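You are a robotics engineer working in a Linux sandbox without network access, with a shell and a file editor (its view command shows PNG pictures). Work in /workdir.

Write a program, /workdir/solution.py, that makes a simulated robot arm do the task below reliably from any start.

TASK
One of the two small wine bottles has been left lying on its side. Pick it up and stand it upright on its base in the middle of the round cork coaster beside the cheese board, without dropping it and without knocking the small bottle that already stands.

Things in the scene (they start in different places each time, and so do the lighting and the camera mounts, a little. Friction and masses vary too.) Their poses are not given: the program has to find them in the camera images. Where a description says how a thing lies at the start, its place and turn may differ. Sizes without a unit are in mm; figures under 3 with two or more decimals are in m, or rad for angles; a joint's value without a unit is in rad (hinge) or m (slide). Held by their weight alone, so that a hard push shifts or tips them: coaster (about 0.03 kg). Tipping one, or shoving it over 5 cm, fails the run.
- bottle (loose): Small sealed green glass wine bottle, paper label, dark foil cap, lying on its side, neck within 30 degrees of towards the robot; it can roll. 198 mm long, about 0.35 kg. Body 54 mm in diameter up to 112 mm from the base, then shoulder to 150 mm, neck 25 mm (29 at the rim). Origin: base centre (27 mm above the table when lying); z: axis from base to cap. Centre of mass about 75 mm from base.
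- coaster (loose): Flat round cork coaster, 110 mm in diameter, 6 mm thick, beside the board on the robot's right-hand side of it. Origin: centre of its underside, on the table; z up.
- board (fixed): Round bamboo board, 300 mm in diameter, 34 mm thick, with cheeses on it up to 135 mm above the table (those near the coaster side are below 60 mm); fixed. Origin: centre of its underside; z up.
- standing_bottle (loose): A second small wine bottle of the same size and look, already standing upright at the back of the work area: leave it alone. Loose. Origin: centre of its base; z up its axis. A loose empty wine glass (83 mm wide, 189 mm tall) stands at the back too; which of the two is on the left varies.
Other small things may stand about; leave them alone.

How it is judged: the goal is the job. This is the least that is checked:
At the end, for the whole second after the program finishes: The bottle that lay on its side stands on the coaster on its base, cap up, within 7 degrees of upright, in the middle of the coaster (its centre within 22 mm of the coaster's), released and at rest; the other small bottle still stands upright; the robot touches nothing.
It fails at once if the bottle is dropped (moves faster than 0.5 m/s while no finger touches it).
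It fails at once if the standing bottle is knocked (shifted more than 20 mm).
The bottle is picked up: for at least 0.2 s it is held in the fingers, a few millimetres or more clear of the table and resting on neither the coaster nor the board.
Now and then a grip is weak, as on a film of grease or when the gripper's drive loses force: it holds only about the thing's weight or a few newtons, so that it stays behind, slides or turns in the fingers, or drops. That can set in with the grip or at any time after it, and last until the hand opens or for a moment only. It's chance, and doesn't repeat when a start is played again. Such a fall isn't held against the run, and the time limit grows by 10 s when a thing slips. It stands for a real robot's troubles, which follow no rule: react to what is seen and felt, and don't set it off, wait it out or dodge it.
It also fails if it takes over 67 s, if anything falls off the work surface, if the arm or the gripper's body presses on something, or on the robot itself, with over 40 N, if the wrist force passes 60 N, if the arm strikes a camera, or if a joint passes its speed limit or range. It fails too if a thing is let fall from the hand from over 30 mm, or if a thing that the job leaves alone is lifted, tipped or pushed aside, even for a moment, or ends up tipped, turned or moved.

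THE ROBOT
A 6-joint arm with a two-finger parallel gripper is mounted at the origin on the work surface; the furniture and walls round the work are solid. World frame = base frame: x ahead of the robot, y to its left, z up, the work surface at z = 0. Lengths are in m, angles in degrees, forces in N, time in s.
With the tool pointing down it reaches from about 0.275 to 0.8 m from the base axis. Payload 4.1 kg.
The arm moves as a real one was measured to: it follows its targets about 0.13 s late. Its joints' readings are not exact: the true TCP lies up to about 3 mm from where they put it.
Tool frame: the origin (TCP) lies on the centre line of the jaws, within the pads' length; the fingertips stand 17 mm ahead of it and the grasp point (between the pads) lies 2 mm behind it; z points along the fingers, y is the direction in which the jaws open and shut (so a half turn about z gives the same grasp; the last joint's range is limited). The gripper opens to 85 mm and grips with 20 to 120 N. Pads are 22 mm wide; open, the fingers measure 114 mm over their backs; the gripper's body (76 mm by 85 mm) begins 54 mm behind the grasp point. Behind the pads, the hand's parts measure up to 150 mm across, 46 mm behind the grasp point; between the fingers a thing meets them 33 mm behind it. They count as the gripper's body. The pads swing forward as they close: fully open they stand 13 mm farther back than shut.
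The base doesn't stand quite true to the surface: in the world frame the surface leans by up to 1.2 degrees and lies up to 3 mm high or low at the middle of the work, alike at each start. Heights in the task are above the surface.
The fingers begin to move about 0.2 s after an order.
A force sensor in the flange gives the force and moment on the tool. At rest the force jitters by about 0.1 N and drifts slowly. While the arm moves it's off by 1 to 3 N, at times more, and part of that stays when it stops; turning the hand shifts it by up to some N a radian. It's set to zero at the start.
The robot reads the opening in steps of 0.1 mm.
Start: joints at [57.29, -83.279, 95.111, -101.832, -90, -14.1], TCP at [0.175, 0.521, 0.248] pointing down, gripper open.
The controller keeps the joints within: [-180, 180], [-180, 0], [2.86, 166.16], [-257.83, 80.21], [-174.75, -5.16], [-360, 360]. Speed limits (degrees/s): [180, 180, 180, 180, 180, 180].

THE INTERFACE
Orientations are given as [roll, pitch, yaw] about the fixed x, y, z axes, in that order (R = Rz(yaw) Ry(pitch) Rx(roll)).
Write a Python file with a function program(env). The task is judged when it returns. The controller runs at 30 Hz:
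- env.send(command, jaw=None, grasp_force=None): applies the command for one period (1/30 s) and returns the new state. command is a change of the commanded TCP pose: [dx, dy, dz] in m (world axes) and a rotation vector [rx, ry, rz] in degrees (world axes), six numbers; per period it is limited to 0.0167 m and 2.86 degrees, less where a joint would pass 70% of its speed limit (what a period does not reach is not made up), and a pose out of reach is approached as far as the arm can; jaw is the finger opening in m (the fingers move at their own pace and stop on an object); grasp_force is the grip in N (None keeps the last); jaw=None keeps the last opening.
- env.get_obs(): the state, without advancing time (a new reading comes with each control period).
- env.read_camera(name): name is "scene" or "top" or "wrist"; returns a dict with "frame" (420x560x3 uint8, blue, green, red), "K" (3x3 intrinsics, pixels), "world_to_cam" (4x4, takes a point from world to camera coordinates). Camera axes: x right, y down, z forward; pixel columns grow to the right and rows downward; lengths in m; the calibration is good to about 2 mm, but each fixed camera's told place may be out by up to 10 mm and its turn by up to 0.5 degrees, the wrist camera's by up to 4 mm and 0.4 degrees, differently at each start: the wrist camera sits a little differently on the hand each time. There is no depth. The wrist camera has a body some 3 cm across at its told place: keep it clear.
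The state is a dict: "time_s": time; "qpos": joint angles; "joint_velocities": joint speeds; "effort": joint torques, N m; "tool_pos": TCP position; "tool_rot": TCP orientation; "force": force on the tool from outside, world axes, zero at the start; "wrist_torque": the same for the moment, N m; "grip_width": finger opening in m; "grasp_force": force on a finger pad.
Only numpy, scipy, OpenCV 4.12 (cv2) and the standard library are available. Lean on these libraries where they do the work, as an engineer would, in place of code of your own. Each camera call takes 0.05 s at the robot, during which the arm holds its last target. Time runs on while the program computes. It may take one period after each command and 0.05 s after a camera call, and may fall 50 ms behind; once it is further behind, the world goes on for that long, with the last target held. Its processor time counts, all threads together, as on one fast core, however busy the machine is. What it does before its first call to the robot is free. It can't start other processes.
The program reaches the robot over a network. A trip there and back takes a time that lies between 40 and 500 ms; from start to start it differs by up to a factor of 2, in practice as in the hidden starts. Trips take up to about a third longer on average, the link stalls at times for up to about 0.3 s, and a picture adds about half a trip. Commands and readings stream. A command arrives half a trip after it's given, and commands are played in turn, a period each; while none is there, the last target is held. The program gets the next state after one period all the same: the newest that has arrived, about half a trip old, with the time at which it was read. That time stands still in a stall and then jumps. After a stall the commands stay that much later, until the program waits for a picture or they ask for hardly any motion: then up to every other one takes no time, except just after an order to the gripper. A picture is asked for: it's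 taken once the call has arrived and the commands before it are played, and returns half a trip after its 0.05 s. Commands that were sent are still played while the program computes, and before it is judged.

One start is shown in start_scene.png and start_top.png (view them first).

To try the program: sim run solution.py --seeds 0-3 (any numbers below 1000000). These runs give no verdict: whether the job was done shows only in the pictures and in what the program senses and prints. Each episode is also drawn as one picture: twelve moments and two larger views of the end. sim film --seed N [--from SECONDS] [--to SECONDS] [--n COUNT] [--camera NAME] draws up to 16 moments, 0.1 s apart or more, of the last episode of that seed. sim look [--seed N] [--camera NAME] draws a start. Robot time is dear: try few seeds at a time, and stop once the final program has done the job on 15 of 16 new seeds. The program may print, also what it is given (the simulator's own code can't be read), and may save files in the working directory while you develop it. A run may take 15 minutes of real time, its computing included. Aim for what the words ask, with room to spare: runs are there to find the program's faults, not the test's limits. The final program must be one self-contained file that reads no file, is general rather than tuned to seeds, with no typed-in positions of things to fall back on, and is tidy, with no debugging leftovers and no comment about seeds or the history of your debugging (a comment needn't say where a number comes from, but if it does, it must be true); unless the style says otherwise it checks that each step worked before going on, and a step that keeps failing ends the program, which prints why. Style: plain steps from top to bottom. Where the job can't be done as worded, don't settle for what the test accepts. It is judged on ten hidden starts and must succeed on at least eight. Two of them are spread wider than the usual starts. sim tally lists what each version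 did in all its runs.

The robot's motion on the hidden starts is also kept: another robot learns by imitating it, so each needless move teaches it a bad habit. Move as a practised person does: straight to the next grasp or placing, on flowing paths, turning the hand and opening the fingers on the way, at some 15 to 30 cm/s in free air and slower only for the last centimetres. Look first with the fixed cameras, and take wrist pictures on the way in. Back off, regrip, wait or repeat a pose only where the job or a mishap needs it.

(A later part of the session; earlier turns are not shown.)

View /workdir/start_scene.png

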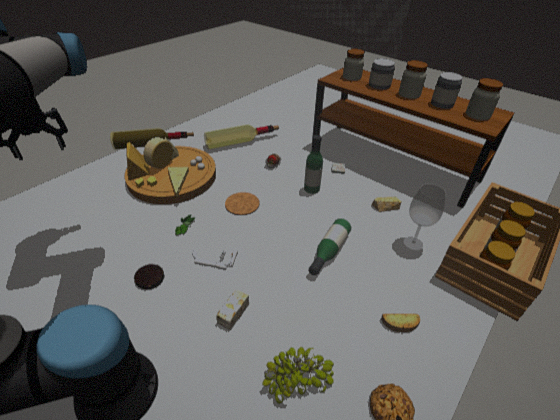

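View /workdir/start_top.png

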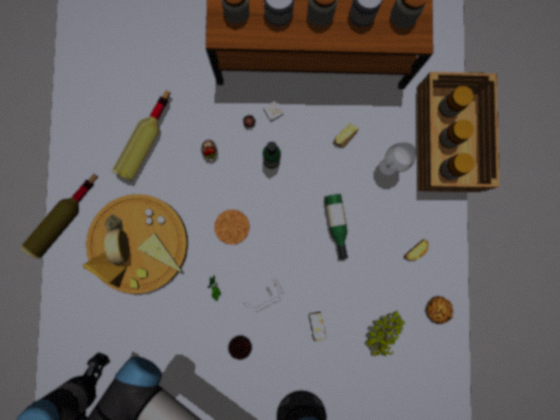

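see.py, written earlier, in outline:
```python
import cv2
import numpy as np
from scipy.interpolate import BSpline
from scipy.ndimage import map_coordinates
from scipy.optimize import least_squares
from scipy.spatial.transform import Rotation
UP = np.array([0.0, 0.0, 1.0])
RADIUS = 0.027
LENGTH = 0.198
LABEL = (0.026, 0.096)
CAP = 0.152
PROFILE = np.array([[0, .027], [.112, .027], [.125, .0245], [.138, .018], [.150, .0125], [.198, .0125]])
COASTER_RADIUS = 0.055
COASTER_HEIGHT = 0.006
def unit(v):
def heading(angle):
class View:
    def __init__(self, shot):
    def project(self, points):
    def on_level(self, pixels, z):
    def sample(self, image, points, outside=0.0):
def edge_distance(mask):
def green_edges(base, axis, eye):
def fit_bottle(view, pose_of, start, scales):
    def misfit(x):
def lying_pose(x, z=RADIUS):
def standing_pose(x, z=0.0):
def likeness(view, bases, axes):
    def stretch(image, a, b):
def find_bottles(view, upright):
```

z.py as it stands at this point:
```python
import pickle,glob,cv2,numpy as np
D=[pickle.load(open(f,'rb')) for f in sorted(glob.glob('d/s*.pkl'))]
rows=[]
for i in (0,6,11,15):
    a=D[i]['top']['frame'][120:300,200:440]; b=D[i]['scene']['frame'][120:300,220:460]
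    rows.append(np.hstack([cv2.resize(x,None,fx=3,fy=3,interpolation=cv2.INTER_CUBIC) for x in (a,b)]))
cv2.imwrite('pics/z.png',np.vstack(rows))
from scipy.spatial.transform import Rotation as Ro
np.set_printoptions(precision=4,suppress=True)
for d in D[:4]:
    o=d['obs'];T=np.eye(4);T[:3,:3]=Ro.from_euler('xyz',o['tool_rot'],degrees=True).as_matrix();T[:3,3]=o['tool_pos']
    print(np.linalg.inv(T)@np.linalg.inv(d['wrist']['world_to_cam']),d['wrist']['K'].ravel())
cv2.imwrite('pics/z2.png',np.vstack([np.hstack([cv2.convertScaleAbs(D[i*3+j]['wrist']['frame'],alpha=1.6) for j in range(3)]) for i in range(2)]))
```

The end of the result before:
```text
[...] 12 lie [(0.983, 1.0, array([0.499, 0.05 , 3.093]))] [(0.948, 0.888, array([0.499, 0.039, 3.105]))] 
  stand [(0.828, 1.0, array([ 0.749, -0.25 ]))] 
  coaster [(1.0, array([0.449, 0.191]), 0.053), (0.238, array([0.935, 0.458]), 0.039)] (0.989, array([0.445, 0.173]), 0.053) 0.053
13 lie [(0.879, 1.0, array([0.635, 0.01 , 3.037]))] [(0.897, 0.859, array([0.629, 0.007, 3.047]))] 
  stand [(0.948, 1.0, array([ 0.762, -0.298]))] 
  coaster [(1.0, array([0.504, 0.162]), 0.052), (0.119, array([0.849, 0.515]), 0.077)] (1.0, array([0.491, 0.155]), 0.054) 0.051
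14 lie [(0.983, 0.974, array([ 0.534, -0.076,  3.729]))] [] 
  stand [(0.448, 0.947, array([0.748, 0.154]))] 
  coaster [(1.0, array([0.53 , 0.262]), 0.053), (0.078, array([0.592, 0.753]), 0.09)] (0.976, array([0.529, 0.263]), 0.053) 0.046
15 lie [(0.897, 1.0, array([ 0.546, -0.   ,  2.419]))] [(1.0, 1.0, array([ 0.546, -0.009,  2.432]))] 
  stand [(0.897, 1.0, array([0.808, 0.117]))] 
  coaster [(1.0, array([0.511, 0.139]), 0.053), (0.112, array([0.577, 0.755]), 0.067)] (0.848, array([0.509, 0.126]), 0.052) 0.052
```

```bash
cd /workdir; cat > mot.py <<'E'
from see import *
DT=1/30
TILT=np.radians(25); GRASP_AT=0.090
def hand_pose(base, axis, inward):
    z = inward*np.cos(TILT) - axis*np.sin(TILT)
    x = -axis*np.cos(TILT) - inward*np.sin(TILT)
    return base + GRASP_AT*axis - 0.003*z, Rotation.from_matrix(np.c_[x, np.cross(z, x), z])
class Arm:
    def __init__(self, env):
        self.env=env; self.state=env.get_obs()
        self.pos=np.array(self.state['tool_pos']); self.rot=Rotation.from_euler('xyz',self.state['tool_rot'],degrees=True)
    def step(self,pos=None,rot=None,**grip):
        pos=self.pos if pos is None else pos; rot=self.rot if rot is None else rot
        self.state=self.env.send(np.r_[pos-self.pos,(rot*self.rot.inv()).as_rotvec(degrees=True)],**grip)
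        self.pos,self.rot=pos,rot
    def hold(self,t,**grip):
        for _ in range(round(t/DT)): self.step(**grip)
    def move(self,poses,speed=0.28,end_speed=0.0,accel=0.6):
        r0=self.rot
        pts=np.array([np.r_[p,(r*r0.inv()).as_rotvec()] for p,r in [(self.pos,r0),*poses]])
        k=min(2,len(pts)-1)
        knots=np.r_[[0]*k,np.linspace(0,1,len(pts)-k+1),[1]*k]
        path=BSpline(knots,pts,k)(np.linspace(0,1,200))
        d=np.diff(path,axis=0)
        ds=np.hypot(np.linalg.norm(d[:,:3],axis=1),0.2*np.linalg.norm(d[:,3:],axis=1))+1e-9
        s=np.r_[0,np.cumsum(ds)]
        v=np.minimum(speed,np.minimum(np.sqrt(2*accel*s),np.sqrt(end_speed**2+2*accel*(s[-1]-s))))
        t=np.r_[0,np.cumsum(2*ds/(v[1:]+v[:-1]))]
        for tt in np.linspace(0,t[-1],int(np.ceil(t[-1]/DT))+1)[1:]:
            x=np.array([np.interp(tt,t,c) for c in path.T])
            self.step(x[:3],Rotation.from_rotvec(x[3:])*r0)
E
cat > rec.py <<'E'
import pickle,glob,time,os,numpy as np
class Rec:
    def __init__(s,env): s.env=env; s.log=[]; s.shots=[]
    def get_obs(s): return s.env.get_obs()
    def send(s,c,jaw=None,grasp_force=None):
        o=s.env.send(c,jaw=jaw,grasp_force=grasp_force); s.log.append((np.array(c),jaw,grasp_force,o)); return o
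    def read_camera(s,n):
        d=s.env.read_camera(n); s.shots.append((n,len(s.log),s.env.get_obs(),d)); return d
    def save(s):
        n='/workdir/d/r%d.pkl'%(time.time_ns()//1000%10**11)
        pickle.dump((s.log,s.shots),open(n,'wb')); print('saved',n)
E
cat > exp.py <<'E'
import sys; sys.path.insert(0,'/workdir')
from mot import *
from rec import Rec
def program(env):
    env=Rec(env)
    try: run(env)
    finally: env.save()
def run(env):
    arm=Arm(env)
    top=View(env.read_camera('top'))
    x=find_bottles(top,0)[0][2]; c=find_coaster(top)[0][1]
    p,r=hand_pose(*lying_pose(x),-UP); z=r.apply(UP)
    pre=p-0.09*z
    arm.move([(np.r_[(p-0.2*z)[:2],0.24],r),(pre,r)])
    w=View(env.read_camera('wrist'))
    x2,q=fit_bottle(w,lambda x:lying_pose(x,x[3]),[*x,RADIUS],(15,5,2)); print(x,x2,q)
    arm.hold(0.5); w=View(env.read_camera('wrist'))
    x2,q=fit_bottle(w,lambda x:lying_pose(x,x[3]),[*x,RADIUS],(15,5,2)); print(x,x2,q)
    x2,q=fit_bottle(w,lying_pose,x2[:3],(5,2)); print(x,x2,q)
    if q<0.4: return
    c=c+x2[:2]-x[:2]
    p,r=hand_pose(*lying_pose(x2),-UP); z=r.apply(UP)
    arm.move([(p-0.05*z,r),(p,r)],speed=0.1); arm.hold(0.4); env.read_camera('wrist')
    arm.hold(1.2,jaw=0.0,grasp_force=60); env.read_camera('wrist')
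    p2,r2=hand_pose(np.r_[c,0.031],UP,heading(np.arctan2(c[1],c[0])+np.radians(25)))
    arm.move([(p+0.06*UP,r),(np.r_[(p+p2)[:2]/2,0.17],Rotation.from_rotvec((r2*r.inv()).as_rotvec()/2)*r),(p2+0.03*UP,r2),(p2,r2)])
    env.read_camera('wrist'); arm.hold(0.6); env.read_camera('wrist'); env.read_camera('scene'); env.read_camera('top')
    arm.move([(p2-0.012*UP,r2)],speed=0.05); arm.hold(0.4)
    f0=arm.state['force'][2]
    for i in range(110):
        arm.step(arm.pos-0.0002*UP)
        if arm.state['force'][2]-f0>4: break
    arm.hold(0.6); env.read_camera('wrist')
    arm.hold(1.0,jaw=0.085)
    arm.move([(arm.pos-0.1*r2.apply(UP),r2)])
    for n in ('wrist','scene','top'): env.read_camera(n)
E
sim run exp.py --seeds 0
```

```text
seed 0: ran (19.86 s)
  peaks (forces smoothed over 0.04 s; joint_speed as a share of its limit): {'wrist_N': 11.58, 'joint_speed': 0.58}
  printed:
    [ 0.58010983 -0.20442442  2.67287914] [ 0.57591994 -0.20139244  2.68976581  0.02648394] 0.8275862068965517
    [ 0.58010983 -0.20442442  2.67287914] [ 0.57580987 -0.20134817  2.68980569  0.02686878] 0.8275862068965517
    [ 0.58010983 -0.20442442  2.67287914] [ 0.57580478 -0.20133332  2.68975385] 0.8275862068965517
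    saved /workdir/d/r21436629233.pkl
seed 0 drawn, picture: /workdir/pics/film_17_0.png
1 run
```

View /workdir/pics/film_17_0.png

```bash
cd /workdir; cat > show.py <<'E'
import pickle,sys,glob,cv2,numpy as np
from scipy.spatial.transform import Rotation as Ro
f=sys.argv[1]; k=int(sys.argv[2]) if len(sys.argv)>2 else 0
log,shots=pickle.load(open(f,'rb'))
np.set_printoptions(precision=2,suppress=True,linewidth=220)
ims=[]
for n,i,o,d in shots[1:]:
    im=d['frame'].copy(); cv2.putText(im,'%s %d %.1f'%(n,i,o['time_s']),(5,20),0,0.6,(0,0,255),2); ims.append(im)
while len(ims)%3: ims.append(ims[0]*0)
cv2.imwrite('pics/z.png',np.vstack([np.hstack(ims[i:i+3]) for i in range(0,len(ims),3)]))
if k:
  p=shots[0][2]['tool_pos'].copy()
  lo,hi=(int(sys.argv[3]),int(sys.argv[4])) if len(sys.argv)>3 else (0,9999)
  for i,(c,j,g,o) in enumerate(log):
    p=p+c[:3]
    if i%k==0 and lo<=i<=hi: print(i,'%.2f'%o['time_s'],np.round(p*1e3,1),np.round((o['tool_pos']-p)*1e3,1),o['force'],o['wrist_torque'],'%.1f %.1f'%(o['grip_width']*1e3,o['grasp_force']),np.round(o['qpos']).astype(int),j)
E
python show.py d/r21436629233.pkl 4
```

View /workdir/pics/z.png

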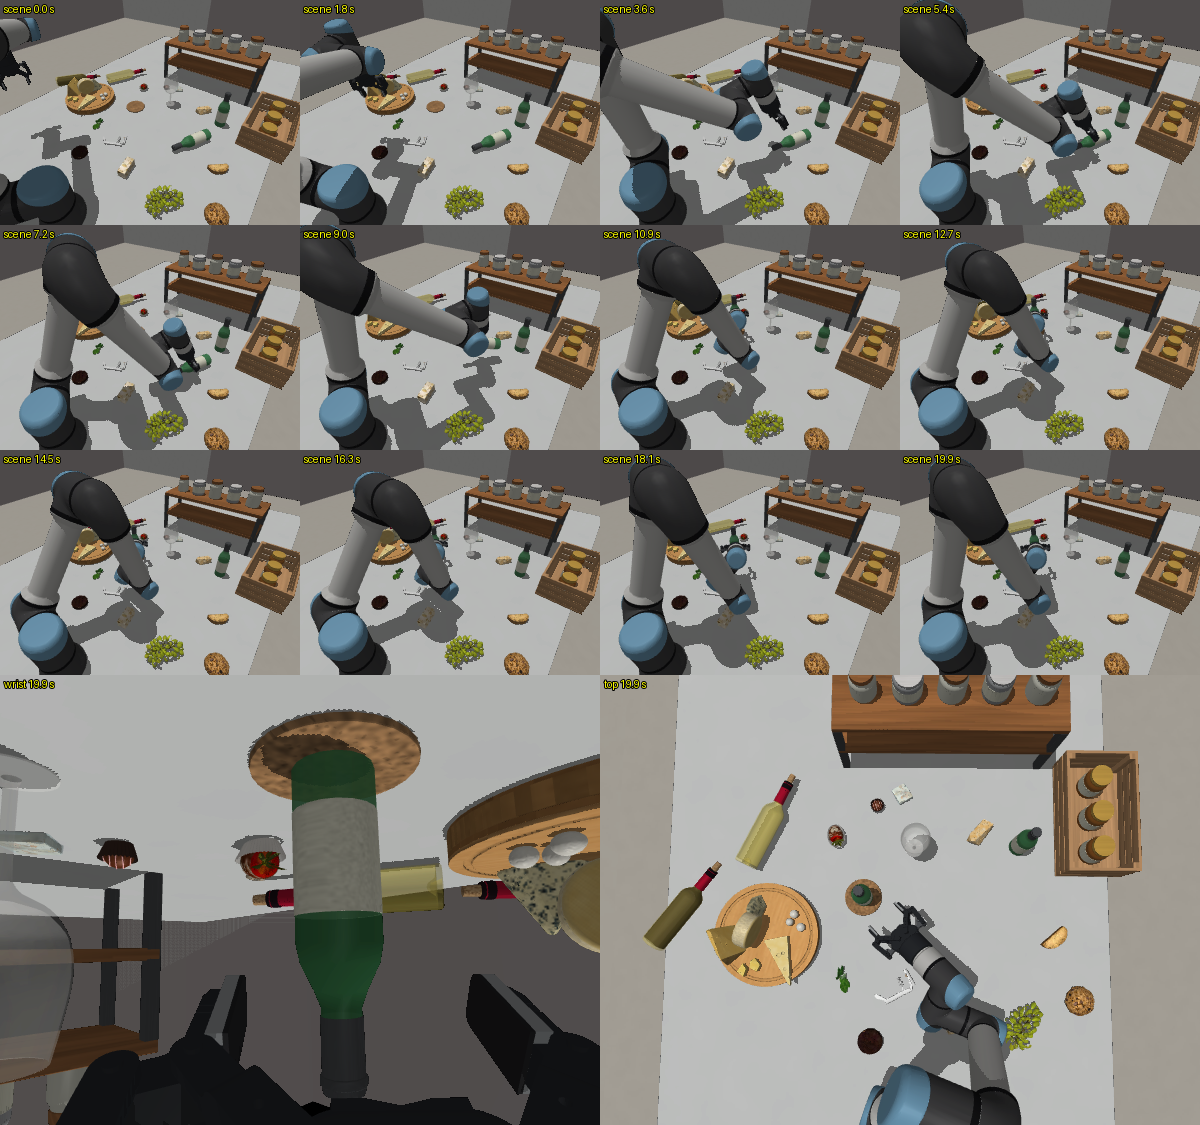

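```text
0 0.21 [176.1 519.9 248.3] [-0.6  1.4  0. ] [-0.01  0.    0.12] [ 0.    0.   -0.01] 85.4 0.0 [  57  -83   95 -102  -90  -14] None
4 0.34 [178.7 514.4 248.2] [-3.1  6.7  0.1] [-0.47  0.55  0.2 ] [ 0.04  0.01 -0.  ] 85.4 0.0 [  57  -83   95 -102  -90  -14] None
8 0.47 [185.8 499.1 248. ] [-9.2 19.9  0.3] [-1.04  0.42 -0.77] [0.03 0.04 0.01] 85.4 0.0 [  57  -84   95 -102  -90  -14] None
12 0.60 [196.9 475.1 247.6] [-17.7  38.2   0.6] [-1.1   0.72 -0.28] [0.09 0.05 0.01] 85.4 0.0 [  57  -84   96 -102  -90  -14] None
16 0.73 [210.9 444.9 246.9] [-25.   54.1   1. ] [-1.12  0.69 -0.63] [ 0.11  0.04 -0.01] 85.4 0.0 [  55  -86   98 -103  -91  -13] None
20 0.86 [225.2 414.3 246.1] [-29.1  63.1   1.5] [ 0.88 -1.62 -0.24] [0.03 0.06 0.  ] 85.4 0.0 [  53  -89  101 -104  -91  -12] None
24 1.01 [239.5 383.7 245.2] [-28.1  60.9   1.9] [ 1.62  0.87 -0.75] [-0.01  0.06 -0.01] 85.4 0.0 [  50  -92  106 -106  -92  -11] None
28 1.13 [253.8 353.2 244. ] [-29.   62.9   2.4] [ 1.81  1.33 -0.59] [-0.02  0.08 -0.02] 85.4 0.0 [  46  -96  109 -107  -92  -10] None
32 1.27 [268.2 322.7 242.7] [-29.1  62.9   2.7] [0.73 0.31 0.06] [-0.04  0.12 -0.01] 85.4 0.0 [  43  -99  112 -108  -93  -10] None
36 1.40 [282.6 292.1 241.1] [-29.2  62.9   3.1] [ 1.82  2.16 -0.45] [-0.03  0.14 -0.03] 85.4 0.0 [  39 -102  115 -109  -93   -9] None
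40 1.54 [297.1 261.6 239.3] [-28.4  60.9   3.5] [1.7  0.59 0.1 ] [-0.07  0.15 -0.03] 85.4 0.0 [  34 -105  118 -111  -94  -10] None
44 1.67 [311.6 231.2 237.3] [-29.4  62.8   4.1] [ 3.16 -1.45  0.72] [-0.04  0.2  -0.02] 85.4 0.0 [  29 -108  121 -112  -94  -10] None
48 1.81 [326.1 200.7 234.9] [-28.6  60.9   4.5] [ 2.35 -0.38 -0.38] [-0.07  0.2  -0.03] 85.4 0.0 [  24 -110  123 -113  -94  -11] None
52 1.93 [340.8 170.3 232.3] [-29.6  62.7   5.2] [ 4.58 -1.21  1.72] [-0.04  0.22 -0.03] 85.4 0.0 [  19 -112  125 -114  -93  -12] None
56 2.08 [355.5 139.9 229.3] [-28.9  60.8   5.7] [ 3.16 -2.02  0.73] [-0.06  0.27 -0.04] 85.4 0.0 [  13 -114  127 -116  -93  -13] None
60 2.20 [370.3 109.6 225.8] [-29.9  62.6   6.6] [ 1.2  -2.3   1.09] [-0.03  0.3  -0.05] 85.4 0.0 [   8 -115  128 -117  -93  -14] None
64 2.34 [385.1  79.3 221.9] [-29.2  60.7   7.3] [ 4.58 -1.4   0.77] [-0.05  0.29 -0.07] 85.4 0.0 [   2 -115  130 -119  -92  -15] None
68 2.46 [400.1  49.2 217.5] [-31.2  64.3   8.7] [ 3.6  -2.83  0.32] [-0.03  0.31 -0.07] 85.4 0.0 [  -2 -115  130 -121  -91  -16] None
72 2.61 [415.2  19.1 212.4] [-29.6  60.4   9.5] [ 3.95 -4.16  0.99] [-0.03  0.32 -0.08] 85.4 0.0 [  -8 -115  131 -124  -90  -17] None
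76 2.74 [430.4 -10.8 206.5] [-29.8  60.2  11. ] [ 4.53 -1.91 -0.52] [-0.    0.37 -0.07] 85.4 0.0 [ -13 -113  132 -127  -90  -17] None
80 2.88 [445.8 -40.6 199.6] [-30.1  59.8  12.8] [ 4.93 -5.02  1.42] [ 0.01  0.36 -0.09] 85.4 0.0 [ -17 -111  132 -130  -89  -17] None
84 3.00 [461.4 -70.  191.3] [-31.4  61.2  15.5] [ 3.25 -7.52  2.5 ] [-0.01  0.39 -0.1 ] 85.4 0.0 [ -20 -109  132 -133  -88  -16] None
88 3.13 [477.1 -98.9 181.3] [-31.9  60.4  18.7] [ 3.76 -5.35  1.98] [ 0.01  0.4  -0.12] 85.4 0.0 [ -24 -106  131 -137  -88  -15] None
92 3.27 [ 493.2 -127.   168.7] [-31.4  57.1  22.6] [ 4.46 -5.54  3.2 ] [ 0.04  0.42 -0.1 ] 85.4 0.0 [ -27 -102  131 -141  -87  -14] None
96 3.41 [ 509.2 -153.   152.1] [-31.7  54.2  29.1] [ 2.32 -6.66  2.77] [ 0.05  0.44 -0.12] 85.4 0.0 [ -29  -98  130 -144  -87  -12] None
100 3.54 [ 521.7 -170.5  133.9] [-28.1  43.6  34.6] [ 4.79 -7.15  0.15] [ 0.05  0.44 -0.14] 85.4 0.0 [ -31  -94  129 -148  -87  -10] None
104 3.67 [ 528.9 -178.   118.9] [-20.7  27.3  34.3] [ 3.11 -7.25  2.22] [ 0.04  0.42 -0.16] 85.4 0.0 [ -33  -89  128 -152  -87   -9] None
108 3.79 [ 531.5 -179.8  111.9] [-11.5  12.1  24.4] [ 4.12 -8.66  2.68] [ 0.01  0.43 -0.16] 85.4 0.0 [ -34  -85  127 -156  -87   -7] None
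112 4.19 [ 531.7 -179.9  111.3] [-0.1  0.1  0.1] [ 3.68 -7.16  2.41] [ 0.11  0.45 -0.13] 85.4 0.0 [ -34  -81  126 -160  -87   -6] None
116 4.33 [ 531.7 -179.9  111.3] [-0.  0. -0.] [ 3.97 -6.99  2.4 ] [ 0.11  0.45 -0.15] 85.4 0.0 [ -34  -81  126 -161  -87   -6] None
120 4.46 [ 531.7 -179.9  111.3] [-0. -0.  0.] [ 4.02 -7.06  2.42] [ 0.11  0.45 -0.14] 85.4 0.0 [ -34  -81  126 -161  -87   -6] None
124 4.60 [ 531.7 -179.9  111.3] [-0. -0.  0.] [ 4.21 -6.81  2.25] [ 0.1   0.45 -0.14] 85.4 0.0 [ -34  -81  126 -161  -87   -6] None
128 4.95 [ 533.1 -180.6  106.4] [-1.4  0.7  4.9] [ 4.11 -6.82  2.2 ] [ 0.1   0.45 -0.14] 85.4 0.0 [ -34  -81  126 -161  -87   -6] None
132 5.08 [ 536.8 -182.4   94.4] [-4.8  2.3 15.8] [ 3.7  -7.18  2.79] [ 0.1   0.45 -0.15] 85.4 0.0 [ -34  -80  126 -161  -87   -6] None
136 5.22 [ 541.  -184.4   82.2] [-6.4  3.1 20.1] [ 4.86 -7.91  3.11] [ 0.1   0.43 -0.15] 85.4 0.0 [ -34  -79  126 -162  -87   -7] None
140 5.36 [ 545.3 -186.5   70. ] [-7.1  3.5 20.6] [ 3.66 -6.98  3.48] [ 0.1   0.45 -0.13] 85.4 0.0 [ -34  -77  126 -164  -87   -7] None
144 5.48 [ 549.8 -188.7   58. ] [-7.9  3.8 21.8] [ 3.52 -7.86  2.37] [ 0.09  0.46 -0.15] 85.4 0.0 [ -34  -75  126 -166  -87   -7] None
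148 5.62 [ 554.5 -191.    46. ] [-8.3  4.  21.8] [ 2.82 -6.69  3.06] [ 0.09  0.48 -0.15] 85.4 0.0 [ -34  -73  126 -168  -87   -7] None
152 5.75 [ 559.2 -193.3   34.4] [-8.5  4.1 21.3] [ 4.02 -7.51  3.11] [ 0.1   0.46 -0.14] 85.4 0.0 [ -34  -71  126 -169  -87   -7] None
156 5.89 [ 561.2 -194.2   29.7] [-5.4  2.6 13.3] [ 3.84 -8.62  3.2 ] [ 0.09  0.46 -0.15] 85.4 0.0 [ -34  -69  125 -171  -87   -7] None
160 6.02 [ 561.2 -194.2   29.7] [-1.7  0.8  3.9] [ 3.61 -6.45  2.13] [ 0.1   0.48 -0.13] 85.4 0.0 [ -34  -67  125 -172  -87   -7] None
164 6.16 [ 561.2 -194.2   29.7] [-0.3  0.1  0.3] [ 3.73 -6.71  2.18] [ 0.11  0.47 -0.14] 85.4 0.0 [ -34  -67  125 -173  -87   -7] None
168 6.28 [ 561.2 -194.2   29.7] [-0.1  0.   0. ] [ 4.05 -7.11  2.33] [ 0.09  0.46 -0.14] 85.4 0.0 [ -34  -67  125 -173  -87   -7] None
172 6.65 [ 561.2 -194.2   29.7] [ 0. -0.  0.] [ 4.   -7.1   1.99] [ 0.1   0.45 -0.14] 85.4 0.0 [ -34  -67  125 -173  -87   -7] 0.0
176 6.79 [ 561.2 -194.2   29.7] [-0. -0.  0.] [ 4.21 -6.91  2.23] [ 0.1   0.46 -0.14] 85.4 0.0 [ -34  -67  125 -173  -87   -7] 0.0
180 6.92 [ 561.2 -194.2   29.7] [-0. -0.  0.] [ 3.89 -7.07  2.16] [ 0.11  0.46 -0.13] 75.5 0.0 [ -34  -67  125 -173  -87   -7] 0.0
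184 7.06 [ 561.2 -194.2   29.7] [-0. -0.  0.] [ 0.96 -4.57  6.6 ] [1.05 0.41 0.32] 55.4 3.3 [ -34  -67  125 -173  -87   -7] 0.0
188 7.18 [ 561.2 -194.2   29.7] [ 0.2 -0.   0.4] [ 2.14 -5.02  7.13] [ 0.27  0.34 -0.05] 53.3 61.8 [ -34  -67  125 -173  -87   -7] 0.0
192 7.33 [ 561.2 -194.2   29.7] [ 0.2 -0.   0.4] [ 2.69 -5.03  7.27] [ 0.27  0.34 -0.04] 53.3 61.8 [ -34  -67  125 -173  -87   -7] 0.0
196 7.46 [ 561.2 -194.2   29.7] [ 0.2 -0.   0.4] [ 2.25 -5.14  7.32] [ 0.26  0.34 -0.04] 53.3 61.8 [ -34  -67  125 -173  -87   -7] 0.0
200 7.59 [ 561.2 -194.2   29.7] [ 0.2 -0.   0.4] [ 2.53 -5.17  7.05] [ 0.27  0.34 -0.04] 53.3 61.8 [ -34  -67  125 -173  -87   -7] 0.0
204 7.72 [ 561.2 -194.2   29.7] [ 0.2 -0.   0.4] [ 2.88 -5.04  7.14] [ 0.26  0.35 -0.05] 53.3 61.8 [ -34  -67  125 -173  -87   -7] 0.0
208 8.07 [ 561.2 -194.    35. ] [ 0.2 -0.2 -4.9] [ 2.48 -5.16  7.16] [ 0.27  0.33 -0.04] 53.3 61.8 [ -34  -67  125 -173  -87   -7] None
212 8.22 [ 561.6 -191.1   50. ] [ -0.7  -2.9 -19.1] [ 3.26 -6.9  -0.9 ] [ 0.3   0.9  -0.14] 53.1 63.2 [ -34  -67  125 -173  -87   -7] None
216 8.34 [ 563.2 -180.7   70.7] [ -2.3 -12.7 -33.6] [ 3.28 -8.28 -0.85] [ 0.26  0.91 -0.17] 53.1 63.3 [ -34  -68  124 -171  -87   -7] None
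220 8.47 [ 566.  -161.5   91.1] [ -4.4 -27.7 -38.6] [ 2.77 -8.62 -1.28] [ 0.17  0.88 -0.19] 53.1 63.2 [ -33  -70  124 -168  -86   -5] None
224 8.61 [ 569.3 -139.4  106.9] [ -5.7 -38.  -34. ] [  3.27 -10.08  -3.22] [ 0.07  0.84 -0.19] 53.1 63.2 [ -33  -73  122 -162  -86   -2] None
228 8.74 [ 572.7 -116.3  119.2] [ -6.  -42.1 -26.9] [ 4.96 -8.54 -0.68] [-0.01  0.77 -0.18] 53.1 63.2 [ -31  -75  120 -154  -84    4] None
232 8.88 [576.2 -92.8 129.4] [ -6.3 -43.5 -21.7] [ 2.75 -9.11 -3.87] [-0.16  0.72 -0.18] 53.1 63.2 [ -30  -77  118 -148  -82   11] None
236 9.01 [579.7 -69.  138.1] [ -6.4 -44.2 -18.2] [ 3.17 -9.9  -0.83] [-0.35  0.71 -0.22] 53.1 63.3 [ -29  -78  116 -142  -79   18] None
240 9.13 [583.3 -45.  145.6] [ -6.8 -46.1 -16.2] [  3.43 -10.54  -1.6 ] [-0.5   0.69 -0.21] 53.1 63.3 [ -29  -79  115 -138  -76   24] None
244 9.28 [586.9 -20.8 151.7] [ -6.5 -43.5 -12.7] [  3.24 -11.11  -3.34] [-0.72  0.68 -0.24] 53.1 63.3 [ -28  -80  114 -135  -72   32] None
248 9.42 [590.4   3.5 156.5] [ -6.5 -43.7 -10.3] [  2.31 -11.31  -2.55] [-0.92  0.72 -0.26] 53.1 63.3 [ -27  -80  113 -133  -68   38] None
252 9.55 [594.1  27.8 160. ] [ -6.5 -44.   -7.8] [  2.03 -10.58  -5.04] [-1.05  0.78 -0.24] 53.1 63.3 [ -26  -80  113 -132  -64   45] None
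256 9.68 [597.7  52.3 162.1] [ -7.5 -50.   -6.3] [  2.35 -12.87  -3.32] [-1.29  0.83 -0.29] 53.1 63.3 [ -26  -80  114 -132  -61   51] None
260 9.81 [601.3  76.8 162.7] [ -7.8 -53.   -3.8] [  0.8  -11.68  -4.98] [-1.33  0.85 -0.28] 53.1 63.3 [ -25  -80  115 -133  -58   58] None
264 9.95 [604.9 101.3 162. ] [ -7.5 -51.9  -0.7] [ -0.2 -10.2  -6.5] [-1.47  0.97 -0.28] 53.1 63.3 [ -24  -79  116 -137  -54   66] None
268 10.07 [608.5 125.7 160. ] [ -7.6 -53.5   2.1] [-0.13 -8.71 -6.64] [-1.54  1.07 -0.25] 53.1 63.3 [ -23  -79  118 -141  -50   74] None
272 10.20 [612.2 150.1 156.8] [ -7.6 -55.1   4.8] [-1.33 -9.26 -8.03] [-1.65  1.19 -0.26] 53.1 63.3 [ -22  -78  120 -147  -47   84] None
276 10.33 [615.8 174.4 151.9] [ -7.4 -55.    8. ] [  0.2  -10.65  -8.3 ] [-1.71  1.27 -0.27] 53.1 63.3 [ -20  -76  122 -156  -44   95] None
280 10.47 [619.  196.2 144.6] [ -6.6 -51.   12.1] [-0.28 -9.34 -6.59] [-1.74  1.4  -0.25] 53.1 63.3 [ -18  -73  124 -168  -41  108] None
284 10.62 [621.1 210.4 135.1] [ -4.8 -39.5  16.6] [ -1.17 -10.37  -7.7 ] [-1.75  1.54 -0.23] 53.1 63.4 [ -16  -68  125 -182  -40  123] None
288 10.75 [621.9 215.8 125.2] [ -2.6 -23.1  19.4] [-2.62 -9.86 -6.57] [-1.72  1.66 -0.19] 53.1 63.4 [ -13  -64  126 -195  -41  136] None
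292 11.16 [621.9 216.  122.3] [-0.1 -0.2 -0. ] [-3.18 -7.47 -8.82] [-1.78  1.82 -0.2 ] 53.1 63.4 [ -10  -57  125 -210  -42  149] None
296 11.28 [621.9 216.  122.3] [-0.1 -0.1 -0.4] [-3.26 -7.84 -8.66] [-1.76  1.81 -0.21] 53.1 63.4 [ -10  -57  125 -210  -42  149] None
300 11.43 [621.9 216.  122.3] [-0.1 -0.1 -0.4] [-2.72 -7.88 -8.52] [-1.76  1.81 -0.21] 53.1 63.4 [ -10  -57  125 -210  -42  149] None
304 11.55 [621.9 216.  122.3] [-0.1 -0.1 -0.4] [-2.55 -7.46 -8.45] [-1.76  1.81 -0.21] 53.1 63.4 [ -10  -57  125 -210  -42  149] None
308 11.68 [621.9 216.  122.3] [-0.1 -0.1 -0.4] [-2.73 -7.56 -8.35] [-1.75  1.81 -0.21] 53.1 63.4 [ -10  -57  125 -210  -42  149] None
312 12.49 [621.9 216.  119.5] [-0.1 -0.1  2.4] [-2.78 -7.66 -8.25] [-1.76  1.81 -0.21] 53.1 63.4 [ -10  -57  125 -210  -42  149] None
316 12.63 [621.9 216.  113. ] [-0.  -0.   8.3] [-3.18 -7.37 -7.31] [-1.71  1.74 -0.21] 53.1 63.4 [ -10  -57  125 -210  -42  149] None
320 12.75 [621.9 216.  110.3] [-0.  -0.   7.4] [-3.05 -7.46 -6.9 ] [-1.72  1.76 -0.2 ] 53.1 63.4 [ -10  -56  125 -211  -42  149] None
324 12.90 [621.9 216.  110.3] [-0.1 -0.1  1.5] [-2.34 -7.59 -8.66] [-1.8   1.84 -0.23] 53.1 63.4 [ -10  -55  125 -211  -42  149] None
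328 13.03 [621.9 216.  110.3] [-0.1 -0.1 -0.2] [-1.81 -7.92 -7.81] [-1.76  1.79 -0.23] 53.1 63.4 [ -10  -55  125 -212  -42  149] None
332 13.17 [621.9 216.  110.1] [-0.1 -0.1 -0.2] [-1.84 -7.44 -7.5 ] [-1.75  1.77 -0.23] 53.1 63.4 [ -10  -55  125 -212  -42  149] None
336 13.29 [621.9 216.  109.3] [-0.1 -0.   0.6] [-1.97 -7.63 -7.61] [-1.74  1.77 -0.23] 53.1 63.4 [ -10  -55  125 -212  -42  149] None
340 13.43 [621.9 216.  108.5] [-0.1 -0.   1. ] [-2.86 -7.13 -7.4 ] [-1.74  1.78 -0.19] 53.1 63.4 [ -10  -55  125 -212  -42  149] None
344 13.57 [621.9 216.  107.7] [-0.1 -0.   1. ] [-2.96 -7.2  -7.91] [-1.74  1.78 -0.2 ] 53.1 63.4 [ -10  -55  125 -212  -42  149] None
348 13.69 [621.9 216.  106.9] [-0.1 -0.1  1.1] [-1.89 -7.36 -7.61] [-1.75  1.79 -0.21] 53.1 63.4 [ -10  -54  125 -212  -42  149] None
352 13.82 [621.9 216.  106.1] [-0.1 -0.1  1.1] [-2.15 -7.58 -7.99] [-1.75  1.77 -0.21] 53.1 63.4 [ -10  -54  125 -212  -42  149] None
356 13.96 [621.9 216.  105.3] [-0.1 -0.1  1.1] [-3.52 -7.25 -7.06] [-1.74  1.78 -0.2 ] 53.1 63.4 [ -10  -54  125 -212  -42  149] None
360 14.09 [621.9 216.  104.5] [-0.1 -0.1  1.1] [-2.77 -7.14 -7.85] [-1.73  1.78 -0.2 ] 53.1 63.4 [ -10  -54  125 -212  -42  149] None
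364 14.23 [621.9 216.  103.7] [-0.1 -0.1  1.1] [-2.76 -7.39 -7.53] [-1.73  1.78 -0.2 ] 53.1 63.4 [ -10  -54  125 -212  -42  149] None
368 14.36 [621.9 216.  102.9] [-0.1 -0.1  1.1] [-2.51 -7.57 -8.12] [-1.74  1.78 -0.2 ] 53.1 63.4 [ -10  -54  125 -213  -42  149] None
372 14.48 [621.9 216.  102.1] [-0.1 -0.1  1.2] [-2.3  -7.72 -7.76] [-1.75  1.78 -0.22] 53.1 63.4 [ -10  -54  125 -213  -42  149] None
376 14.63 [621.9 216.  101.3] [-0.1 -0.1  1.1] [-2.32 -8.32 -8.39] [-1.74  1.8  -0.23] 53.1 63.4 [ -10  -54  125 -213  -42  149] None
380 14.77 [621.9 216.  100.5] [-0.1 -0.   1.1] [-1.91 -7.29 -8.05] [-1.74  1.79 -0.21] 53.1 63.4 [ -10  -53  125 -213  -42  149] None
384 14.90 [621.9 216.   99.7] [-0.1 -0.1  1.1] [-2.31 -7.99 -8.14] [-1.74  1.78 -0.21] 53.1 63.4 [ -10  -53  125 -213  -42  149] None
388 15.03 [621.9 216.   98.9] [-0.1 -0.1  1.1] [-2.12 -7.82 -7.96] [-1.75  1.77 -0.22] 53.1 63.4 [ -10  -53  125 -213  -42  149] None
392 15.15 [621.9 216.   98.3] [-0.   0.   1.4] [-4.76 -7.94 -2.5 ] [-0.93  1.09 -0.02] 53.1 63.7 [ -10  -53  125 -213  -42  149] None
396 15.30 [621.9 216.   98.3] [0.  0.2 1.1] [-5.85 -8.73  4.16] [0.07 0.27 0.24] 53.1 64.1 [ -10  -53  125 -213  -42  149] None
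400 15.43 [621.9 216.   98.3] [0.  0.2 1.1] [-6.5  -8.88  6.08] [0.33 0.09 0.33] 53.1 64.2 [ -10  -53  125 -214  -42  149] None
404 15.57 [621.9 216.   98.3] [0.  0.3 1.1] [-6.77 -8.72  5.9 ] [0.35 0.1  0.33] 53.1 64.2 [ -10  -53  125 -214  -42  149] None
408 15.69 [621.9 216.   98.3] [0.  0.3 1.1] [-7.13 -8.94  5.76] [0.36 0.1  0.33] 53.1 64.2 [ -10  -53  125 -214  -42  149] None
412 16.06 [621.9 216.   98.3] [0.  0.3 1.1] [-6.59 -8.89  5.7 ] [0.36 0.1  0.34] 53.1 64.2 [ -10  -53  125 -214  -42  149] 0.085
416 16.21 [621.9 216.   98.3] [0.  0.3 1.1] [-7.13 -8.81  5.78] [0.35 0.1  0.34] 53.1 64.2 [ -10  -53  125 -214  -42  149] 0.085
420 16.34 [621.9 216.   98.3] [0.  0.  0.4] [-2.59 -8.3  -4.63] [-1.24  1.26 -0.21] 60.2 0.0 [ -10  -53  125 -213  -42  149] 0.085
424 16.40 [621.9 216.   98.3] [-0.   0.   0.1] [-3.27 -8.01 -4.74] [-1.22  1.26 -0.2 ] 68.5 0.0 [ -10  -53  125 -213  -42  149] 0.085
428 16.60 [621.9 216.   98.3] [-0.  0.  0.] [-2.52 -7.75 -4.45] [-1.21  1.25 -0.21] 85.0 0.0 [ -10  -53  125 -213  -42  149] 0.085
432 16.74 [621.9 216.   98.3] [-0. -0. -0.] [-2.53 -7.82 -4.7 ] [-1.21  1.24 -0.2 ] 85.0 0.0 [ -10  -53  125 -213  -42  149] 0.085
436 16.87 [621.9 216.   98.3] [-0. -0. -0.] [-2.53 -7.39 -4.96] [-1.22  1.25 -0.2 ] 85.0 0.0 [ -10  -53  125 -213  -42  149] 0.085
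440 17.01 [621.7 215.8  98.4] [ 0.2  0.3 -0.2] [-2.43 -7.57 -4.78] [-1.21  1.25 -0.21] 85.0 0.0 [ -10  -53  125 -213  -42  149] None
444 17.13 [616.7 211.  101.6] [ 5.2  5.1 -3.4] [-2.55 -7.55 -4.7 ] [-1.21  1.25 -0.21] 85.0 0.0 [ -10  -53  125 -213  -42  149] None
448 17.27 [605.1 199.7 109.2] [ 15.7  15.3 -10.3] [-1.02 -7.41 -5.36] [-1.22  1.24 -0.23] 85.0 0.0 [ -10  -53  125 -213  -42  149] None
452 17.40 [586.9 181.9 121.1] [ 28.3  27.7 -18.5] [-2.53 -6.89 -6.06] [-1.23  1.27 -0.18] 85.0 0.0 [ -11  -54  127 -213  -42  148] None
456 17.53 [570.3 165.8 131.9] [ 32.9  31.9 -21.5] [-0.96 -5.76 -8.49] [-1.23  1.27 -0.2 ] 85.0 0.0 [ -13  -56  129 -212  -40  146] None
460 17.67 [560.3 156.  138.4] [ 25.5  24.4 -16.5] [-3.39 -6.29 -5.2 ] [-1.22  1.25 -0.2 ] 85.0 0.0 [ -16  -60  133 -209  -38  143] None
464 17.80 [557.  152.8 140.5] [13.4 12.6 -8.5] [-1.92 -7.7  -4.15] [-1.21  1.26 -0.2 ] 85.0 0.0 [ -19  -64  136 -206  -36  140] None
```

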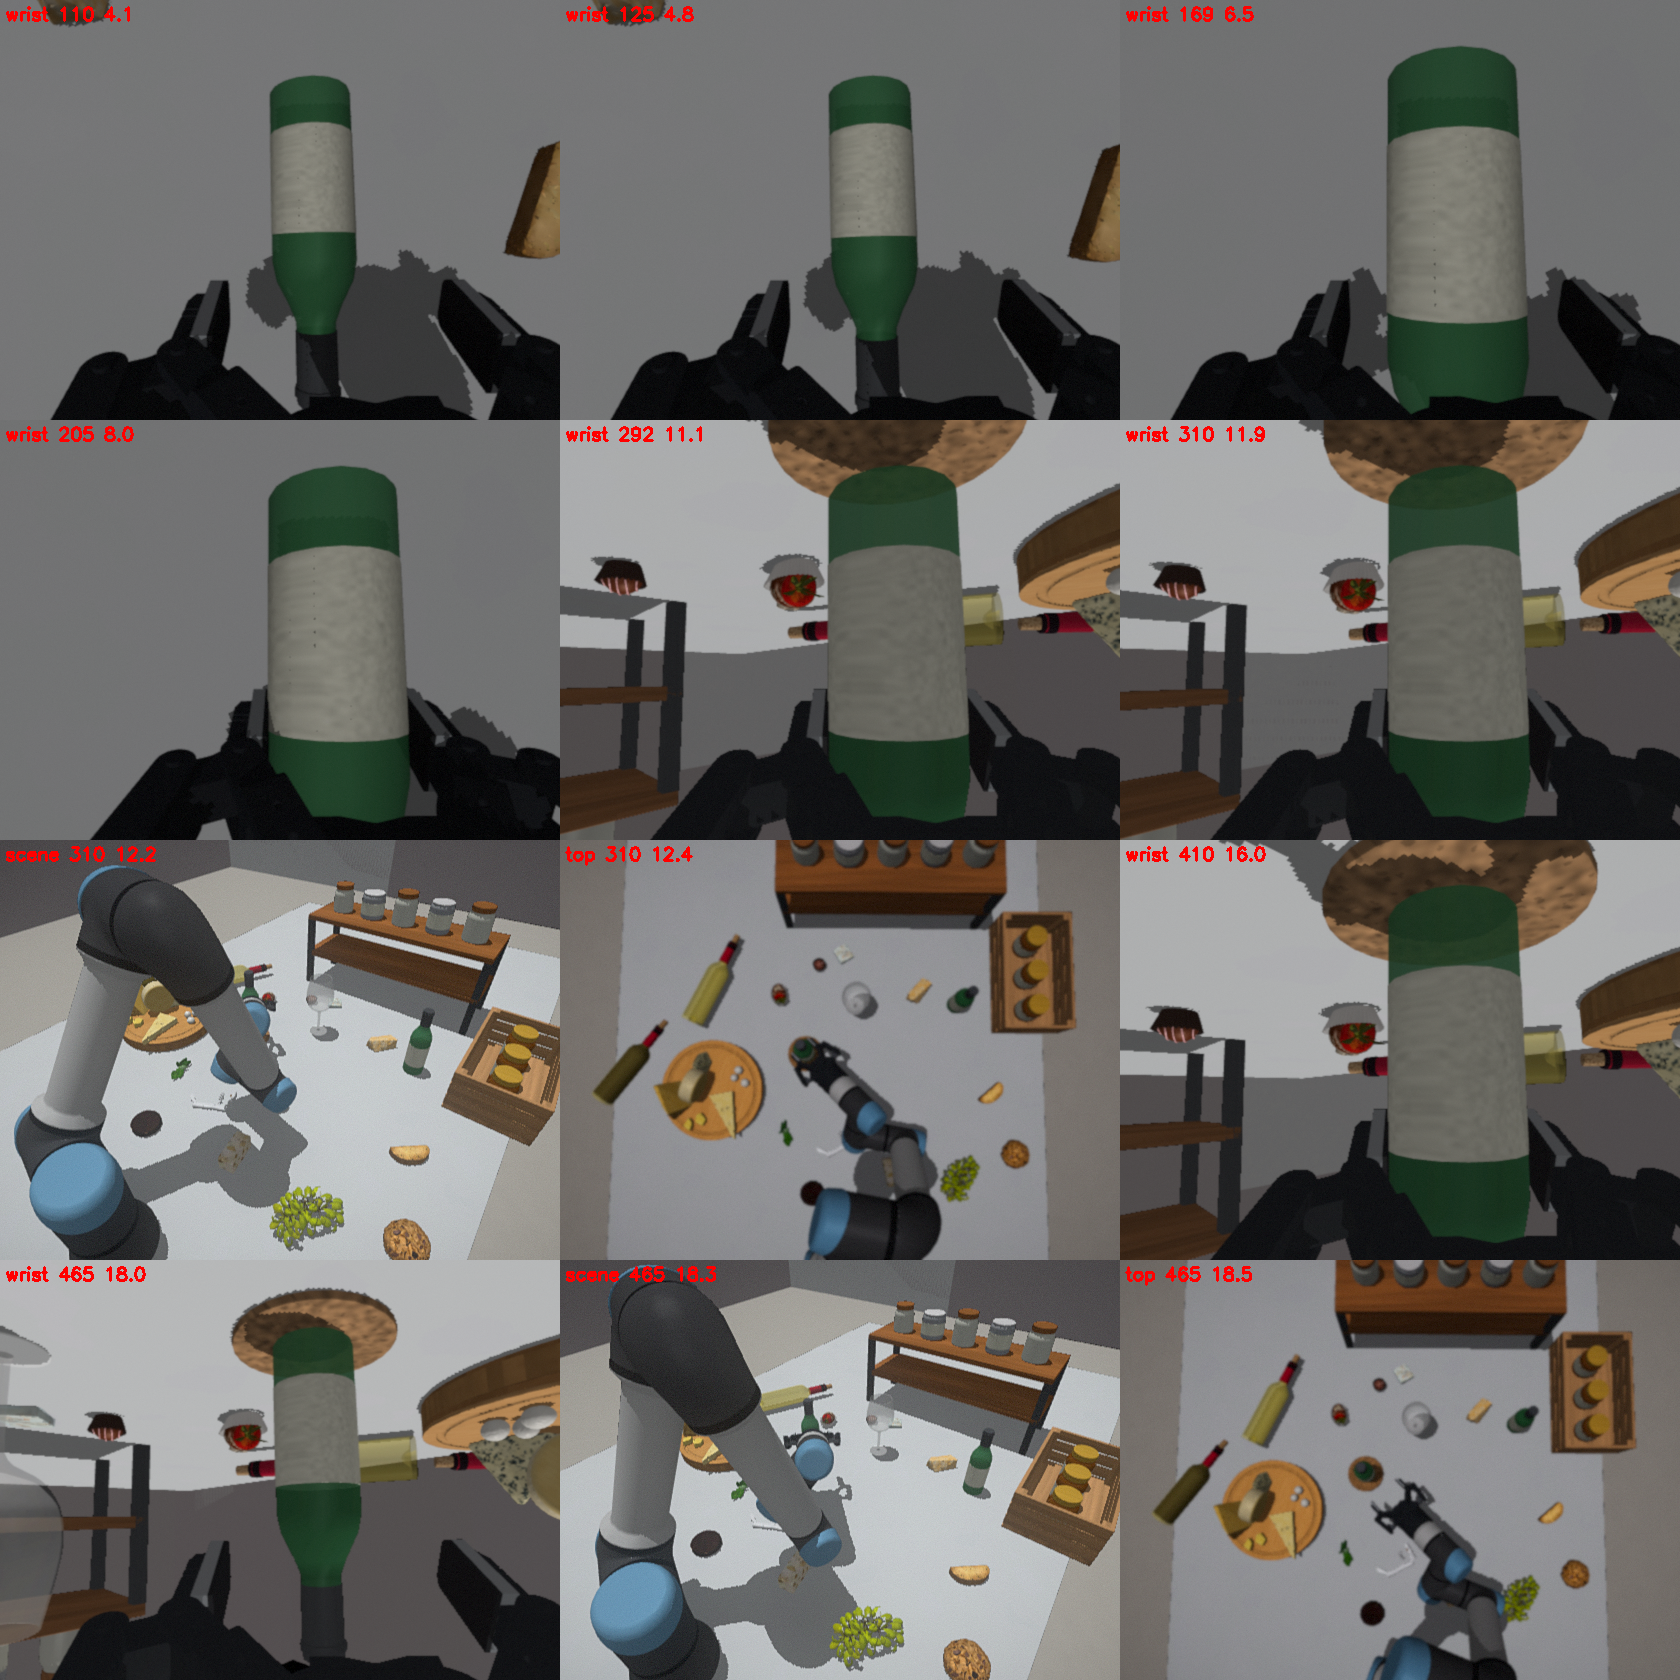

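```bash
cd /workdir; cat > t2.py <<'E'
import pickle,glob,time
import see
from see import *
np.set_printoptions(precision=4,suppress=True,linewidth=200,legacy='1.25')
log,shots=pickle.load(open('d/r21436629233.pkl','rb'))
ims=[]
for k,start,po in ((2,[.5758,-.2013,2.69,.027],lambda x:lying_pose(x,x[3])),(10,[.622,.216,.008],lambda x:standing_pose(x,x[2]))):
    v=View(shots[k][3]); field=edge_distance(v.green)
    def mis(x):
        see.LABEL=(x[0],x[1]); see.CAP=x[2]; see.PROFILE[2,1]=x[3]; see.PROFILE[3,1]=x[4]; see.PROFILE[4,1]=x[5]
        return v.sample(field,green_edges(*po(x[6:]),v.eye),30.)
    x=np.r_[.026,.096,.152,.0245,.018,.0125,start]
    for sc in (10,3,1): x=least_squares(mis,x,loss='cauchy',f_scale=sc,x_scale='jac').x
    print(x,np.round(mis(x),1))
    im=cv2.resize(shots[k][3]['frame'],None,fx=2,fy=2)
    for u in v.project(green_edges(*po(x[6:]),v.eye)): cv2.circle(im,tuple(np.round(u*2+.5).astype(int)),2,(0,0,255),-1)
    ims.append(im[:,350:900])
D=[pickle.load(open(f,'rb')) for f in sorted(glob.glob('d/s*.pkl'))]
cv2.imwrite('pics/z.png',np.hstack(ims))
G=np.array([[0,.033],[.004,.004],[.075,.004],[.085,.02],[.10,.035],[.125,.0415],[.15,.04],[.189,.032]])
def glass_map(shot,grid,top):
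    v=View(shot)
    g=np.log(cv2.GaussianBlur(shot['frame'].astype(np.float32).mean(2),(0,0),1.0)+10)
    gx,gy=cv2.Sobel(g,-1,1,0)/8,cv2.Sobel(g,-1,0,1)/8
    foot=np.c_[grid,np.zeros(len(grid))][:,None]
    a=np.linspace(0,2*np.pi,16,endpoint=False)
    n=heading(a)
    if top:
        pts=foot+0.037*n+0.16*UP; nn=np.broadcast_to(n,pts.shape)
    else:
        side=unit(np.cross(UP,foot-v.eye))
        z=np.linspace(.10,.18,8); r=np.interp(z,*G.T)[:,None]
        zs=np.linspace(.02,.06,4)[:,None]
        pts=np.concatenate([foot+z[:,None]*UP+r*side,foot+z[:,None]*UP-r*side,foot+zs*UP+.004*side,foot+zs*UP-.004*side,foot+.033*n[::2]],1)
        nn=np.concatenate([np.repeat(side,24,1),np.broadcast_to(n[::2],(len(grid),8,3))],1)
    uv=v.project(pts); 
    tang=np.cross(nn,UP) if top else np.concatenate([np.broadcast_to(UP,(len(grid),24,3)),np.cross(nn[:,24:],UP)],1)
    t=unit(v.project(pts+0.001*tang)-uv)
    sx,sy=v.sample(gx,pts),v.sample(gy,pts)
    across=np.abs(sx*t[...,1]-sy*t[...,0]); along=np.abs(sx*t[...,0]+sy*t[...,1])
    col=v.sample(cv2.dilate(v.green|v.cork,np.ones((3,3))),pts)
    return (np.clip((across-along)/0.012,-.5,1)*(1-.5*col)).mean(1)
X,Y=np.mgrid[.55:.95:.004,-.45:.4:.004]; grid=np.c_[X.ravel(),Y.ravel()]
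out=[]
for i,d in enumerate(D):
    t=time.process_time()
    a=glass_map(d['top'],grid,1).reshape(X.shape); b=glass_map(d['scene'],grid,0).reshape(X.shape)
    s=cv2.dilate(a,np.ones((9,9)))+b
    k=s.argmax(); far=np.linalg.norm(grid-grid[k],axis=1)>.06
    st=find_bottles(View(d['scene']),1)[0][2]; far&=np.linalg.norm(grid-st,axis=1)>.06
    k2=np.where(far,s.ravel(),-9).argmax()
    print(i,grid[k],round(s.max(),2),round(b.ravel()[k],2),grid[k2],round(s.ravel()[k2],2),st,round(time.process_time()-t,2))
E
OMP_NUM_THREADS=1 python t2.py
```

View /workdir/pics/z.png

```text
[ 0.0294  0.0971  0.1586  0.0253  0.019   0.0129  0.577  -0.2021  2.6896  0.0255] [ 0.2 -0.   0.1 -0.   0.5  0.2  0.1 -0.3 -0.   0.  -0.3  0.1 -0.4  0.6 -0.4 -0.1  0.  -0.3  1.1  0.2  0.  -0.1  0.1  0.   0.2  0.2 -0.4 -0.   0.7  0.2  0.   0.2 -0.4 -0.3 -0.2 -0.2  0.3  2.1 -0.2
 -0.4 -0.3 -0.4 -0.2 -0.3  0.1  1.4 -0.1 -0.3  0.   0.1 -0.1  0.4 -0.2  0.   0.2 -0.  -0.2  0.1]
[0.0291 0.0963 0.1569 0.0246 0.0185 0.0135 0.6211 0.2189 0.0063] [-3.7 -2.7 -1.8 -1.9  0.3 -0.7  0.3  0.3  0.2  0.7  0.7  0.7  1.7  2.1  4.   4.3  3.5  3.8  4.4  0.4 -0.3 -0.1 -0.6 -0.3 -0.6 -0.6 -0.5 -0.5  4.7  3.4  1.7  0.7  0.1 -0.1 -0.5 -0.8 -1.6  4.  -0.5
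 -0.4 -0.2 -0.4 -0.   0.   0.6  1.6 -0.2 -0.6 -0.8 -0.3 -0.3  0.4  0.6  0.7  0.7  0.  -0.1 -0.1]
0 [0.778 0.066] 1.6 0.7 [0.886 0.138] 1.09 [ 0.7827 -0.2508] 0.44
1 [0.802 0.118] 1.67 0.68 [0.778 0.03 ] 1.1 [ 0.7549 -0.2435] 0.36
2 [ 0.758 -0.25 ] 1.59 0.71 [ 0.714 -0.206] 1.02 [0.7727 0.1424] 0.36
3 [ 0.754 -0.266] 1.49 0.76 [ 0.67  -0.206] 1.29 [0.7987 0.1569] 0.37
4 [ 0.774 -0.238] 1.72 0.77 [ 0.718 -0.214] 1.15 [0.7864 0.0871] 0.36
5 [0.798 0.122] 1.54 0.67 [ 0.658 -0.198] 1.04 [ 0.7052 -0.2469] 0.36
6 [0.754 0.174] 1.61 0.72 [0.694 0.134] 1.11 [ 0.7771 -0.2578] 0.37
7 [ 0.79  -0.282] 1.55 0.67 [ 0.734 -0.218] 1.15 [0.7701 0.0665] 0.36
8 [ 0.734 -0.286] 1.36 0.6 [0.77  0.286] 1.03 [0.7891 0.1194] 0.36
9 [ 0.73 -0.25] 1.56 0.73 [ 0.702 -0.182] 1.21 [0.8123 0.1526] 0.36
10 [0.778 0.126] 1.81 0.81 [0.726 0.094] 1.28 [ 0.761  -0.2561] 0.37
11 [ 0.73  -0.262] 1.53 0.61 [0.846 0.126] 1.1 [0.7461 0.1216] 0.36
12 [0.726 0.094] 1.78 0.84 [0.778 0.302] 0.95 [ 0.7469 -0.2507] 0.36
13 [0.786 0.122] 1.64 0.72 [0.882 0.142] 1.18 [ 0.7594 -0.2981] 0.36
14 [ 0.754 -0.23 ] 1.58 0.7 [ 0.73  -0.162] 1.06 [0.7433 0.1508] 0.36
15 [ 0.738 -0.294] 1.44 0.79 [ 0.726 -0.226] 1.26 [0.8056 0.1159] 0.36
```

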